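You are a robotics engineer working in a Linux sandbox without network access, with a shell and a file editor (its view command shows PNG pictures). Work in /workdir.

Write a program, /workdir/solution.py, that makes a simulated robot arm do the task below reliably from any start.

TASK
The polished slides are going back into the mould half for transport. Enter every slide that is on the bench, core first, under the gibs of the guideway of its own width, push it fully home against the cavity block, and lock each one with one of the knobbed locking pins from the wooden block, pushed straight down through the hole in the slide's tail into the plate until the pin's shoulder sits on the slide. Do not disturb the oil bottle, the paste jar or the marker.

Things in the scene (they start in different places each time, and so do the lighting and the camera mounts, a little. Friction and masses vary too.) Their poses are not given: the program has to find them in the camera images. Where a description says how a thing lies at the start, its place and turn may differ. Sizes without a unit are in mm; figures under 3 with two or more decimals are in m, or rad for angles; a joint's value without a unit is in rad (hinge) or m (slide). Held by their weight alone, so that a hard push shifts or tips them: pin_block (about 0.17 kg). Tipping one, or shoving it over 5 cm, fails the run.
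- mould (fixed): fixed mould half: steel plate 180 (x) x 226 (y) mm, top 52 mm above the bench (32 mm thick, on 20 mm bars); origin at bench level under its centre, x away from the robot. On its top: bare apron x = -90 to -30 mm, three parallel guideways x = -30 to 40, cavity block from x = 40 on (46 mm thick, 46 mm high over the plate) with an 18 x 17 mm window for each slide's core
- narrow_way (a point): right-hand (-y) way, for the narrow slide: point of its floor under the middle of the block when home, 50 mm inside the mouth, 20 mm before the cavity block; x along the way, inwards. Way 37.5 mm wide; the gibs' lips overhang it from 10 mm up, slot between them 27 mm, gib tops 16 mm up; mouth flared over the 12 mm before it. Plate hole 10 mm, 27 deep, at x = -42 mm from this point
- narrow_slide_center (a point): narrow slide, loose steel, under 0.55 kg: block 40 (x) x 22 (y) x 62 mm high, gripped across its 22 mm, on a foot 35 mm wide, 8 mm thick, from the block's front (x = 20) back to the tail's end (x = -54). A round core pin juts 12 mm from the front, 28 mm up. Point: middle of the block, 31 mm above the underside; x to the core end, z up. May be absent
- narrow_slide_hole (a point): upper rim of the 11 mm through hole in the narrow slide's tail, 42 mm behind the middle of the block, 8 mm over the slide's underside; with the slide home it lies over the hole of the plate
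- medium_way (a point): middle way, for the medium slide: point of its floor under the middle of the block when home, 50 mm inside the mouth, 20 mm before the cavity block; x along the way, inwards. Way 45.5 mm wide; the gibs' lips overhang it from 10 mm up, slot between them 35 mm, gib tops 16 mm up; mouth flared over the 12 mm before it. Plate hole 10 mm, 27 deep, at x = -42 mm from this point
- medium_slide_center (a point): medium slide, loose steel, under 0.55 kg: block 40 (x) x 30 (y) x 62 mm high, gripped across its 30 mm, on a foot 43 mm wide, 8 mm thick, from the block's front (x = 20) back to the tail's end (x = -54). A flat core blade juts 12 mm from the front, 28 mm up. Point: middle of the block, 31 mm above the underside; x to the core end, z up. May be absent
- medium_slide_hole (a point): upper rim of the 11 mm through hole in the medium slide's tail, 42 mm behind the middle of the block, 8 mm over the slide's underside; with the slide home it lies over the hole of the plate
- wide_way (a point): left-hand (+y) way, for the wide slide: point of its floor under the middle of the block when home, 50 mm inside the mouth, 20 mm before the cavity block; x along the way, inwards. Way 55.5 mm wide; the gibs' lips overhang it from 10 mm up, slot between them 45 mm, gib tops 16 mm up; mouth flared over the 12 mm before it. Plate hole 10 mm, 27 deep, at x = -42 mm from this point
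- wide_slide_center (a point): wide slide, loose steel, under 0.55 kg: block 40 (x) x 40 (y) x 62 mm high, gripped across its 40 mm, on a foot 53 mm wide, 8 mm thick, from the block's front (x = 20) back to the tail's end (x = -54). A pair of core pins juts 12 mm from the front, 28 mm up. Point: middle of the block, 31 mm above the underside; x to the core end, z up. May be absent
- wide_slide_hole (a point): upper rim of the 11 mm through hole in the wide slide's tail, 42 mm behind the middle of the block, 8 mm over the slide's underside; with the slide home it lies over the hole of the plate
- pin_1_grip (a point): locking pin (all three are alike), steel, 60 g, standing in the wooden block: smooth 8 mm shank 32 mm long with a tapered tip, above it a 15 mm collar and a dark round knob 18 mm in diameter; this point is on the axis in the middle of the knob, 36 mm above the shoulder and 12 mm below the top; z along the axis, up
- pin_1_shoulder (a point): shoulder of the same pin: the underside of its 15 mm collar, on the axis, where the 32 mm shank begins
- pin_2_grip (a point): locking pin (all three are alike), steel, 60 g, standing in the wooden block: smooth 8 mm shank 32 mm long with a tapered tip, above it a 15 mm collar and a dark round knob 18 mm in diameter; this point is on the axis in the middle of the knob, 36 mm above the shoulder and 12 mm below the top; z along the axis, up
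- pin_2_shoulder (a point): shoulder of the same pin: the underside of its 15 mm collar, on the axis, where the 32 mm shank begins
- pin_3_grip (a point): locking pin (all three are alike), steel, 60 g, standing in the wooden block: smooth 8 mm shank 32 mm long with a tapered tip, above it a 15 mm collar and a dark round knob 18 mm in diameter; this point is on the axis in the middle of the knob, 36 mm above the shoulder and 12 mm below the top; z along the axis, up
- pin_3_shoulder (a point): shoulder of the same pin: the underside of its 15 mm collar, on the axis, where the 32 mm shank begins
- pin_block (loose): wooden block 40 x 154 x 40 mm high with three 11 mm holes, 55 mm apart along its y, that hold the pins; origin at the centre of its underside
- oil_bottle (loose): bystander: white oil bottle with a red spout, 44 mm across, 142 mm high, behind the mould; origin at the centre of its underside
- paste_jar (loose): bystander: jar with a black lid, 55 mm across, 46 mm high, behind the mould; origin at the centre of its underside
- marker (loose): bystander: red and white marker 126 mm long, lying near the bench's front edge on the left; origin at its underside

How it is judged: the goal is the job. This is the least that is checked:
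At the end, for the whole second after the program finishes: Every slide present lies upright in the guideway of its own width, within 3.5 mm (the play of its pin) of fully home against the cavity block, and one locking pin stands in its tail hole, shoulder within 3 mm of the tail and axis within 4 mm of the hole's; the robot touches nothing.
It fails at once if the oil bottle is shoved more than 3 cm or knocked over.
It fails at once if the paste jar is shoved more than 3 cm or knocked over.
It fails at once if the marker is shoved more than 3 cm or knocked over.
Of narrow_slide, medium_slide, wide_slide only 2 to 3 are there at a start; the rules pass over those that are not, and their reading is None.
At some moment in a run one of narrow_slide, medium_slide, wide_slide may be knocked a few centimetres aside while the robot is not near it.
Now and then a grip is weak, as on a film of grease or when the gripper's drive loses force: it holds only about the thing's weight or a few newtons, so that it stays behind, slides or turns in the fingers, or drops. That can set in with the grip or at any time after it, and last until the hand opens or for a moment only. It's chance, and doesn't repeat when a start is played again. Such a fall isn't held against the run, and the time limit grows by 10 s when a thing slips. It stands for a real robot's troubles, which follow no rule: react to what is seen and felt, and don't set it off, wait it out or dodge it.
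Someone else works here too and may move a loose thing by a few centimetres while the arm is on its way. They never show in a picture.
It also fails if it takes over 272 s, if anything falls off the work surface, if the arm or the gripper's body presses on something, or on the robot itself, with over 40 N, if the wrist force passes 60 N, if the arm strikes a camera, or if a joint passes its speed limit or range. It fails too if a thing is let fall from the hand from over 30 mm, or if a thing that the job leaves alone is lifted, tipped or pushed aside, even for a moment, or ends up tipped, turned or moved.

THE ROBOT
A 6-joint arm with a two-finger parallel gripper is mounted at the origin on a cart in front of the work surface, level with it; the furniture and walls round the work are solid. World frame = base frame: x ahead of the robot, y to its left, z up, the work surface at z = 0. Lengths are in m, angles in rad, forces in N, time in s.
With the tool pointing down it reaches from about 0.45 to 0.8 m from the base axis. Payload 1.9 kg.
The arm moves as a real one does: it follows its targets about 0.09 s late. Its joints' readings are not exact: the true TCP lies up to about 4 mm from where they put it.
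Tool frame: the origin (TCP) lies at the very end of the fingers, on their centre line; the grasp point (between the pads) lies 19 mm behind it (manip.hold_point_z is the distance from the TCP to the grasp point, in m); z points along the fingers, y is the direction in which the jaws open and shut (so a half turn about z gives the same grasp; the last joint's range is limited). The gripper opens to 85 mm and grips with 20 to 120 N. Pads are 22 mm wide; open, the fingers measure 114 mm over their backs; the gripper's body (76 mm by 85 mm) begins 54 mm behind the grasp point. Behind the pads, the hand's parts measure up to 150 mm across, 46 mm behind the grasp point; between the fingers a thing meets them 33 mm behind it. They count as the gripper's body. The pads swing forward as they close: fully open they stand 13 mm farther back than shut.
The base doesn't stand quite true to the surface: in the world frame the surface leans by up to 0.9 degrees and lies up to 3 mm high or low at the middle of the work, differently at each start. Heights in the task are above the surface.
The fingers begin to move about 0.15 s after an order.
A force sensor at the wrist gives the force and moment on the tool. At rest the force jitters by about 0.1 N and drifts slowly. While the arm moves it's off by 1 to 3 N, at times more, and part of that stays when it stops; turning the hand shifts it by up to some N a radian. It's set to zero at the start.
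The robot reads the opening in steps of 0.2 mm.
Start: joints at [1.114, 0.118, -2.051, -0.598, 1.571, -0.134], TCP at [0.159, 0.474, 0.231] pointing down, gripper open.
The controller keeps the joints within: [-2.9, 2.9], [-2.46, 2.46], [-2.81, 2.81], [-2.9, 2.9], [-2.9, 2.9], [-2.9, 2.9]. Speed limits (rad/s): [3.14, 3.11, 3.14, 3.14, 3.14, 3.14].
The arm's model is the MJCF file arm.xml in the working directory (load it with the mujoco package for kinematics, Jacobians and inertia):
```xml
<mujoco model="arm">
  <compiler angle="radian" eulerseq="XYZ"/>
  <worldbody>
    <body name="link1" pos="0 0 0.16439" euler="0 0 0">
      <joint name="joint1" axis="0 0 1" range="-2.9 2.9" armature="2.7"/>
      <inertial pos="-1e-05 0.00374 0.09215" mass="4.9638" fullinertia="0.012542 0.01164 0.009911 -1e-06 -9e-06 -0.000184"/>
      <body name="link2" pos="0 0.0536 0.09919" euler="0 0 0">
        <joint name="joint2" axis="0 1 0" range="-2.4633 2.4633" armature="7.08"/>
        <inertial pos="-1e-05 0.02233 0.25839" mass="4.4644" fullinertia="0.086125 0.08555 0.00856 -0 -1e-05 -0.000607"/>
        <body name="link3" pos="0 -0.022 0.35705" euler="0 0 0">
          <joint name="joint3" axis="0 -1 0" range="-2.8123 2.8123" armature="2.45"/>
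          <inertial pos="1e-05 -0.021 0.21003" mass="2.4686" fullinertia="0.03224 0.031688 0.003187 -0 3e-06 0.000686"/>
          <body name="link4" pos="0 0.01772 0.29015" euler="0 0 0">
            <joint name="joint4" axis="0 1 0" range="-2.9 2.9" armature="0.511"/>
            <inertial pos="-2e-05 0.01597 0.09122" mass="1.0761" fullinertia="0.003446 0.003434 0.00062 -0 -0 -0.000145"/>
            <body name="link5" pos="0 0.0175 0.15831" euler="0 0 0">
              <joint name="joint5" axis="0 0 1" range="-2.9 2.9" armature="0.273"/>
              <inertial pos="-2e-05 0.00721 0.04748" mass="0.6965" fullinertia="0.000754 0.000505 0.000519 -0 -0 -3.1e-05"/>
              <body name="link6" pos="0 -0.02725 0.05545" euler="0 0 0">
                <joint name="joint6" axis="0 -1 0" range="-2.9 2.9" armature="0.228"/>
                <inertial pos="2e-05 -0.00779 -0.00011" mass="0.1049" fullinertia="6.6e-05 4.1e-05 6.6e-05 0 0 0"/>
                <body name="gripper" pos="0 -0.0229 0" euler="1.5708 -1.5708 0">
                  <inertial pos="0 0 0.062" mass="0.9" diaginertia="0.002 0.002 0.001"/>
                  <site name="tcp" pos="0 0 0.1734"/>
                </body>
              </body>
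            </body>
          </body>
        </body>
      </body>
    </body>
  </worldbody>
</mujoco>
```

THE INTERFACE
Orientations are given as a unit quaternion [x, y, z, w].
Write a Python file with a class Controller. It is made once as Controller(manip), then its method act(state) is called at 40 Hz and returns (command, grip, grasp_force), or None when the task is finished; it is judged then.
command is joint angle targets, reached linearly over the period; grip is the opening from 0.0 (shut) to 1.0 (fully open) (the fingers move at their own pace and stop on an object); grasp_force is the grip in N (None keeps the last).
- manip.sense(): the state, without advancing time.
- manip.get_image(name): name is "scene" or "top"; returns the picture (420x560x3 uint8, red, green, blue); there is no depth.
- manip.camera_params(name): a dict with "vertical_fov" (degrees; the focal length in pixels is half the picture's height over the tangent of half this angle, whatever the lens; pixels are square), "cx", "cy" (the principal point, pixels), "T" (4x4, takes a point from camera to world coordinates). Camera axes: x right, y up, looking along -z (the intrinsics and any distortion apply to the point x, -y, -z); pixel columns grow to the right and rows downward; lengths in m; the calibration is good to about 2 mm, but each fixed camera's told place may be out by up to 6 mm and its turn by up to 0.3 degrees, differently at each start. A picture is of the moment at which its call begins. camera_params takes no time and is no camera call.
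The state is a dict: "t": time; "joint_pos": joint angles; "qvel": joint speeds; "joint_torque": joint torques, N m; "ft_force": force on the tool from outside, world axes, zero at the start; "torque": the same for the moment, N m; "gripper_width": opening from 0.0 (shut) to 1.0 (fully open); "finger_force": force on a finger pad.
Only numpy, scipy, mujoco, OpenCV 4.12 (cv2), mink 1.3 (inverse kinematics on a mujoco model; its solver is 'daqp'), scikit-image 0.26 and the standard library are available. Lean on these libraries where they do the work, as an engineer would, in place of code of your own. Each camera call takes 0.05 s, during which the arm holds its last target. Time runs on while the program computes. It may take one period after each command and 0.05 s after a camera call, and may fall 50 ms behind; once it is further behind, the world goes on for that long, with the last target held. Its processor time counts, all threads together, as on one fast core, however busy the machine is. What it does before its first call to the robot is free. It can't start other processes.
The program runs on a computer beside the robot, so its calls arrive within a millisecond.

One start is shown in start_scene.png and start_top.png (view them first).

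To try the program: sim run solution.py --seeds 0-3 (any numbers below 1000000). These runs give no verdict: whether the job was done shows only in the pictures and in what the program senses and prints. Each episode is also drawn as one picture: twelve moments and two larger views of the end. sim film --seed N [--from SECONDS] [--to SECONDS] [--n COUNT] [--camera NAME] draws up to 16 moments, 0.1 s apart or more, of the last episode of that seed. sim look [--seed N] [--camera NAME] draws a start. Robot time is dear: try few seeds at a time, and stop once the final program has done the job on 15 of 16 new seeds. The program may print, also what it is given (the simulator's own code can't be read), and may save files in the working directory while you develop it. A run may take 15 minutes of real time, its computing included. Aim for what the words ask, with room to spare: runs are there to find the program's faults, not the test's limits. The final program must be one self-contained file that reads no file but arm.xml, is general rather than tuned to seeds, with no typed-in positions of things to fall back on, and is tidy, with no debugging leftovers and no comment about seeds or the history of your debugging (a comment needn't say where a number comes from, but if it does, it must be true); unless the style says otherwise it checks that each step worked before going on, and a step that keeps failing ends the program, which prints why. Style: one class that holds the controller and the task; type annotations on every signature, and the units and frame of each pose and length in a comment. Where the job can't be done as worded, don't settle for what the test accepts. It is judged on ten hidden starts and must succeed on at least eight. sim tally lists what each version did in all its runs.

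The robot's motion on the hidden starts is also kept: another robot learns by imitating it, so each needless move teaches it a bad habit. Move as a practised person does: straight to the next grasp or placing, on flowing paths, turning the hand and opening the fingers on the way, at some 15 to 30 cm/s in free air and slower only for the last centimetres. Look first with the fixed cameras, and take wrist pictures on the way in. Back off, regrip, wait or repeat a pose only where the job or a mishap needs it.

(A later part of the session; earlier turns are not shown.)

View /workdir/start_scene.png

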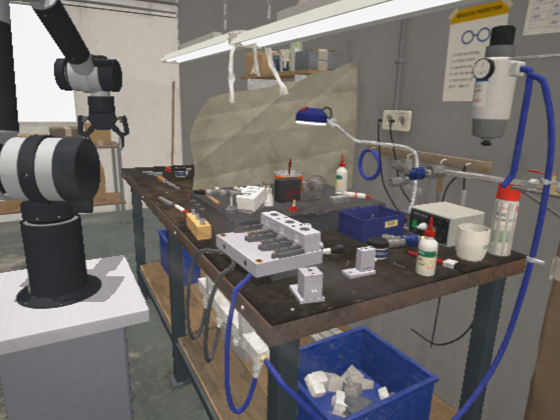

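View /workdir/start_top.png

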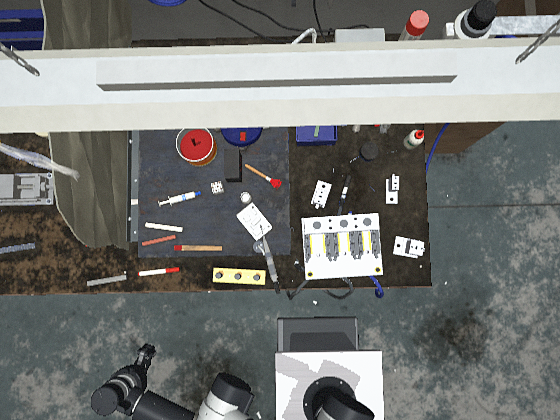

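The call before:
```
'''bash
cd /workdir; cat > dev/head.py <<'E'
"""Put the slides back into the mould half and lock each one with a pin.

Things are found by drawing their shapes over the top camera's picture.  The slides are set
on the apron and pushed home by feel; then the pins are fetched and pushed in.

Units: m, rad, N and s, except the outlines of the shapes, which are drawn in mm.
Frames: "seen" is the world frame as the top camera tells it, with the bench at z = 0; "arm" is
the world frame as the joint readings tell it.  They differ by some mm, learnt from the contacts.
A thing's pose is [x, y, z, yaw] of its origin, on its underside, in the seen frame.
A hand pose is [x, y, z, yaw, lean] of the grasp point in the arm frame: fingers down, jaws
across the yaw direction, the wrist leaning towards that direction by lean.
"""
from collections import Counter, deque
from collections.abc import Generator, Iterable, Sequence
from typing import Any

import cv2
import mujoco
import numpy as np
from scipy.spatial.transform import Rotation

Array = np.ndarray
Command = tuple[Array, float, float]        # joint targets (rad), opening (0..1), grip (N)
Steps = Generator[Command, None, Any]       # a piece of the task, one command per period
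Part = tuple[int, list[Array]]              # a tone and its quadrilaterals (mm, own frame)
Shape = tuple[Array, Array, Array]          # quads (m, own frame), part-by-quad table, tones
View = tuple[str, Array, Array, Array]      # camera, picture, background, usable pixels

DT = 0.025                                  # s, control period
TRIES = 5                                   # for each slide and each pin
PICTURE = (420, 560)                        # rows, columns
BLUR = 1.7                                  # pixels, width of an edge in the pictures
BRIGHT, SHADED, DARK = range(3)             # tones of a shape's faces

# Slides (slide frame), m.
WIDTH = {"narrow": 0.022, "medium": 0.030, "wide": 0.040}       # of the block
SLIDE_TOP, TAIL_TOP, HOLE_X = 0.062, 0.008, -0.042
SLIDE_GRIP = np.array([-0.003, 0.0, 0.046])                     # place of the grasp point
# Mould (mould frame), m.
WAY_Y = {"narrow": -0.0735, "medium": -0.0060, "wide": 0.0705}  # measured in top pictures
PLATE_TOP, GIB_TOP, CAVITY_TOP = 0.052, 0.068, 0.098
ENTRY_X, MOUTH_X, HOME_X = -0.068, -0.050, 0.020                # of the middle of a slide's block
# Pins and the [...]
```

View /tmp/m.png

```text
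    [('medium', 329, 0.85), ('narrow', 219, 0.84), ('narrow', 22, 0.15)]
    survey {'mould': array([ 0.599, -0.055,  0.   , -0.138]), 'block': array([0.395, 0.297, 0.   , 0.053]), 'medium': array([ 0.481, -0.269,  0.   ,  3.426]), 'narrow': array([ 0.588, -0.241,  0.   ,  1.896])} scene [-0.401  0.     4.856  0.   ] [-0.118  0.078  0.   ]
0.6644622629999999
       medium [-0.627  0.747 -2.068 -1.244  1.571  2.23 ] [-0.224  0.561 -2.144 -1.135  1.571 -0.085] 0.0 0.0
       narrow [-0.498  0.852 -1.742 -1.024  1.571 -2.394] [-0.35   0.563 -2.139 -1.131  1.571 -0.212] 0.0 0.0
    [('wide', 341, 0.87), ('medium', 245, 0.78), ('narrow', 176, 0.72)]
    survey {'mould': array([0.507, 0.002, 0.   , 0.128]), 'block': array([0.374, 0.294, 0.   , 0.005]), 'wide': array([ 0.465, -0.196,  0.   ,  3.854]), 'medium': array([ 0.595, -0.201,  0.   ,  5.137]), 'narrow': array([0.683, 0.046, 0.   , 5.893])} scene [10.809  0.    -1.92   0.   ] [ 3.625 -1.858  0.   ]
0.6391713459999999
       wide [-0.525  0.708 -2.226 -1.364  1.571  1.904] [-0.014  0.444 -2.479 -1.351  1.571 -0.142] 0.0 0.0
       medium [-0.43   0.843 -1.769 -1.041  1.571  0.716] [-0.186  0.45  -2.459 -1.338  1.571 -0.314] 0.0 0.0
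       narrow [-0.031  0.931 -1.531 -0.892  1.571  0.359] [-0.327  0.467 -2.404 -1.3    1.571 -0.455] 0.0 0.0
    [('wide', 268, 0.74), ('medium', 225, 0.82), ('narrow', 222, 0.85)]
    survey {'mould': array([ 0.493, -0.028,  0.   , -0.116]), 'block': array([0.39 , 0.252, 0.   , 0.069]), 'narrow': array([ 0.504, -0.227,  0.   ,  4.003]), 'medium': array([0.657, 0.01 , 0.   , 3.227]), 'wide': array([ 0.399, -0.197,  0.   ,  1.749])} scene [-6.418  0.    -1.614  0.   ] [-2.122  1.125  0.   ]
0.6021415889999999
       narrow [-0.54   0.744 -2.076 -1.25   1.571  1.74 ] [-0.377  0.431 -2.525 -1.385  1.571 -0.261] 0.0 0.0
       medium [-0.085  0.884 -1.654 -0.968  1.571 -0.171] [-0.217  0.43  -2.53  -1.388  1.571  3.04 ] -0.0 0.18079434901172137
       wide [-0.615  0.681 -2.459 -1.569  1.571 -2.364] [-0.035  0.44  -2.491 -1.36   1.571  0.08 ] 0.0 0.0
    [('wide', 360, 0.88), ('medium', 288, 0.88), ('narrow', 232, 0.87)]
    survey {'mould': array([ 0.42 , -0.034,  0.   ,  0.027]), 'block': array([0.385, 0.245, 0.   , 0.011]), 'wide': array([ 0.474, -0.228,  0.   ,  0.206]), 'medium': array([0.649, 0.032, 0.   , 1.27 ]), 'narrow': array([ 0.683, -0.187,  0.   ,  0.419])} scene [-4.222  0.    -5.272  0.   ] [-1.482  0.673  0.   ]
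0.5676582260000003
       wide [-0.515  0.665 -2.016 -0.92   1.407 -0.705] [-0.077  0.189 -2.534 -0.904  1.545 -0.1  ] 0.25 0.0
       medium [ 0.017  0.876 -1.615 -0.84   1.334 -1.243] [-0.268  0.201 -2.531 -0.922  1.499 -0.286] 0.25 0.0
       narrow [-0.325  0.982 -1.274 -0.537  1.436 -0.734] [-0.435  0.252 -2.539 -1.04   1.482 -0.454] 0.2 0.0
    [('wide', 373, 0.9), ('medium', 274, 0.87), ('narrow', 235, 0.88)]
    survey {'mould': array([ 0.522, -0.017,  0.   , -0.119]), 'block': array([ 0.373,  0.3  ,  0.   , -0.104]), 'wide': array([0.704, 0.031, 0.   , 0.856]), 'narrow': array([ 0.527, -0.222,  0.   ,  0.742]), 'medium': array([ 0.647, -0.231,  0.   ,  1.168])} scene [1.848 0.    4.39  0.   ] [ 0.601 -0.33   0.   ]
0.5924419820000004
       wide [-0.055  0.964 -1.449 -0.842  1.571 -0.911] [-0.013  0.475 -2.378 -1.283  1.571  0.107] 0.0 0.0
       narrow [-0.52   0.766 -2.001 -1.196  1.571 -1.263] [-0.332  0.46  -2.425 -1.314  1.571 -0.212] 0.0 0.0
       medium [-0.445  0.934 -1.525 -0.888  1.571 -1.613] [-0.182  0.461 -2.423 -1.313  1.571 -0.062] 0.0 0.0
    [('wide', 367, 0.9), ('medium', 279, 0.87), ('narrow', 73, 0.22)]
    survey {'mould': array([ 0.431, -0.134,  0.   , -0.028]), 'block': array([ 0.391,  0.276,  0.   , -0.022]), 'wide': array([0.584, 0.006, 0.   , 4.158]), 'medium': array([ 0.577, -0.239,  0.   ,  2.544])} scene [-2.921  0.     8.239  0.   ] [-0.983  0.5    0.   ]
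0.597379713
       wide [-0.164  0.819 -2.023 -1.348  1.756  1.968] [-0.32   0.243 -2.529 -1.01   1.514 -0.286] 0.2 0.0
       medium [-0.496  0.892 -1.885 -1.355  1.556  0.101] [-0.505  0.3   -2.525 -1.121  1.502  2.67 ] -0.15000000000000002 0.0
    [('wide', 321, 0.78), ('narrow', 201, 0.78)]
    survey {'mould': array([ 0.52 , -0.01 ,  0.   , -0.064]), 'block': array([ 0.383,  0.273,  0.   , -0.114]), 'wide': array([ 0.543, -0.263,  0.   ,  4.428]), 'narrow': array([0.687, 0.005, 0.   , 4.471])} scene [ 1.339  0.    -3.747  0.   ] [ 0.434 -0.24   0.   ]
0.45700011000000007
       wide [-0.557  0.805 -1.878 -1.112  1.571  1.298] [-0.005  0.469 -2.397 -1.295  1.571  0.059] 0.0 0.0
       narrow [-0.086  0.935 -1.522 -0.886  1.571  1.725] [-0.325  0.462 -2.42  -1.311  1.571 -0.261] 0.0 0.0
    [('wide', 335, 0.89), ('medium', 292, 0.91), ('narrow', 51, 0.18)]
    survey {'mould': array([ 0.517, -0.008,  0.   , -0.074]), 'block': array([0.387, 0.294, 0.   , 0.079]), 'medium': array([0.717, 0.042, 0.   , 0.986]), 'wide': array([ 0.604, -0.202,  0.   ,  1.023])} scene [-3.523  0.    -1.899  0.   ] [-1.136  0.636  0.   ]
0.5889502980000003
       medium [-0.038  0.986 -1.392 -0.808  1.571 -1.024] [-0.169  0.453 -2.447 -1.329  1.571 -0.095] 0.0 0.0
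       wide [-0.433  0.85  -1.749 -1.028  1.571 -1.455] [ 0.003  0.465 -2.41  -1.304  1.571  0.078] 0.0 0.0
    [('wide', 344, 0.87), ('medium', 286, 0.88), ('narrow', 57, 0.18)]
    survey {'mould': array([ 0.502, -0.007,  0.   ,  0.082]), 'block': array([0.391, 0.281, 0.   , 0.023]), 'medium': array([ 0.605, -0.188,  0.   ,  1.238]), 'wide': array([0.698, 0.031, 0.   , 1.716])} scene [2.96  0.    0.715 0.   ] [ 0.962 -0.53   0.   ]
0.5955739390000003
       medium [-0.413  0.848 -1.754 -1.031  1.571 -1.651] [-0.2    0.442 -2.485 -1.356  1.571 -0.281] 0.0 0.0
       wide [-0.056  0.958 -1.464 -0.851  1.571 -1.772] [-0.023  0.439 -2.495 -1.363  1.571 -0.105] 0.0 0.0
    [('wide', 317, 0.76), ('medium', 257, 0.84), ('narrow', 186, 0.74)]
    survey {'mould': array([ 0.469, -0.043,  0.   , -0.1  ]), 'block': array([0.388, 0.265, 0.   , 0.081]), 'medium': array([0.658, 0.017, 0.   , 0.375]), 'wide': array([ 0.61 , -0.272,  0.   ,  4.689]), 'narrow': array([ 0.495, -0.242,  0.   ,  1.831])} scene [3.679 0.    6.059 0.   ] [ 1.217 -0.645  0.   ]
0.605118375
       medium [-0.072  0.877 -1.62  -0.88   1.549 -0.447] [-0.269  0.371 -2.553 -1.303  1.562 -0.17 ] 0.05 0.0
       wide [-0.528  0.897 -1.592 -0.894  1.615  1.066] [-0.083  0.377 -2.53  -1.287  1.572  0.017] 0.05 0.0
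       narrow [-0.567  0.765 -2.089 -1.321  1.537  0.743] [-0.43   0.379 -2.533 -1.294  1.555  2.812] -0.05 0.0
    [('wide', 302, 0.77), ('medium', 261, 0.74), ('narrow', 170, 0.72)]
    survey {'mould': array([ 0.533, -0.029,  0.   ,  0.078]), 'block': array([ 0.394,  0.267,  0.   , -0.016]), 'wide': array([ 0.505, -0.212,  0.   , -0.105]), 'medium': array([ 0.627, -0.278,  0.   ,  4.959]), 'narrow': array([ 0.709, -0.007,  0.   ,  0.262])} scene [-9.613  0.     5.167  0.   ] [-3.011  1.787  0.   ]
0.6372180159999994
       wide [-0.522  0.734 -2.114 -1.277  1.571 -0.418] [-0.065  0.465 -2.409 -1.303  1.571 -0.143] 0.0 0.0
       medium [-0.512  0.922 -1.554 -0.906  1.571  0.812] [-0.229  0.472 -2.388 -1.289  1.571 -0.307] 0.0 0.0
       narrow [-0.103  0.963 -1.451 -0.843  1.571 -0.365] [-0.365  0.49  -2.334 -1.254  1.571 -0.443] 0.0 0.0
    [('wide', 363, 0.86), ('medium', 271, 0.77), ('narrow', 141, 0.53), ('medium', 29, 0.22)]
    survey {'mould': array([ 0.414, -0.022,  0.   , -0.129]), 'block': array([ 0.375,  0.295,  0.   , -0.088]), 'wide': array([ 0.536, -0.27 ,  0.   ,  3.162]), 'medium': array([ 0.417, -0.214,  0.   ,  5.567]), 'narrow': array([ 0.589, -0.012,  0.   ,  0.725])} scene [ 2.87   0.    -5.147  0.   ] [ 0.999 -0.465  0.   ]
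0.743169762
       wide [-0.615  0.878 -1.99  -1.459  1.689  2.515] [-0.038  0.221 -2.555 -1.005  1.589  0.089] 0.2 0.0
       medium [-0.626  0.568 -2.174 -0.923  1.593  0.088] [-0.234  0.183 -2.544 -0.908  1.545 -0.103] 0.25 0.0
       narrow [-0.076  0.766 -1.773 -0.792  1.392 -0.785] [-0.405  0.192 -2.543 -0.924  1.503 -0.268] 0.25 0.0
    [('medium', 329, 0.85), ('narrow', 219, 0.84), ('narrow', 22, 0.15)]
    survey {'mould': array([ 0.599, -0.055,  0.   , -0.138]), 'block': array([0.395, 0.297, 0.   , 0.053]), 'medium': array([ 0.481, -0.269,  0.   ,  3.426]), 'narrow': array([ 0.588, -0.241,  0.   ,  1.896])} scene [-0.401  0.     4.856  0.   ] [-0.118  0.078  0.   ]
    inspect narrow [-0.09   0.591] 30.924468994140625 0.27647107766614376
    inspect medium [0.11 0.61] 37.17723083496094 0.2867914374331221
0.008802120000000357
    inspect narrow [-0.068  0.58 ] 31.50909423828125 0.2805236811986044
    inspect medium [0.119 0.606] 37.02165222167969 0.2863646325549696
0.007518079000000455
    inspect narrow [-0.077  0.583] 30.356773376464844 0.2715842661549289
    inspect medium [-0.575  1.646] -167.37325251102448 -154.0595056053635
the medium slide is not home
0.007370538000001758
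```

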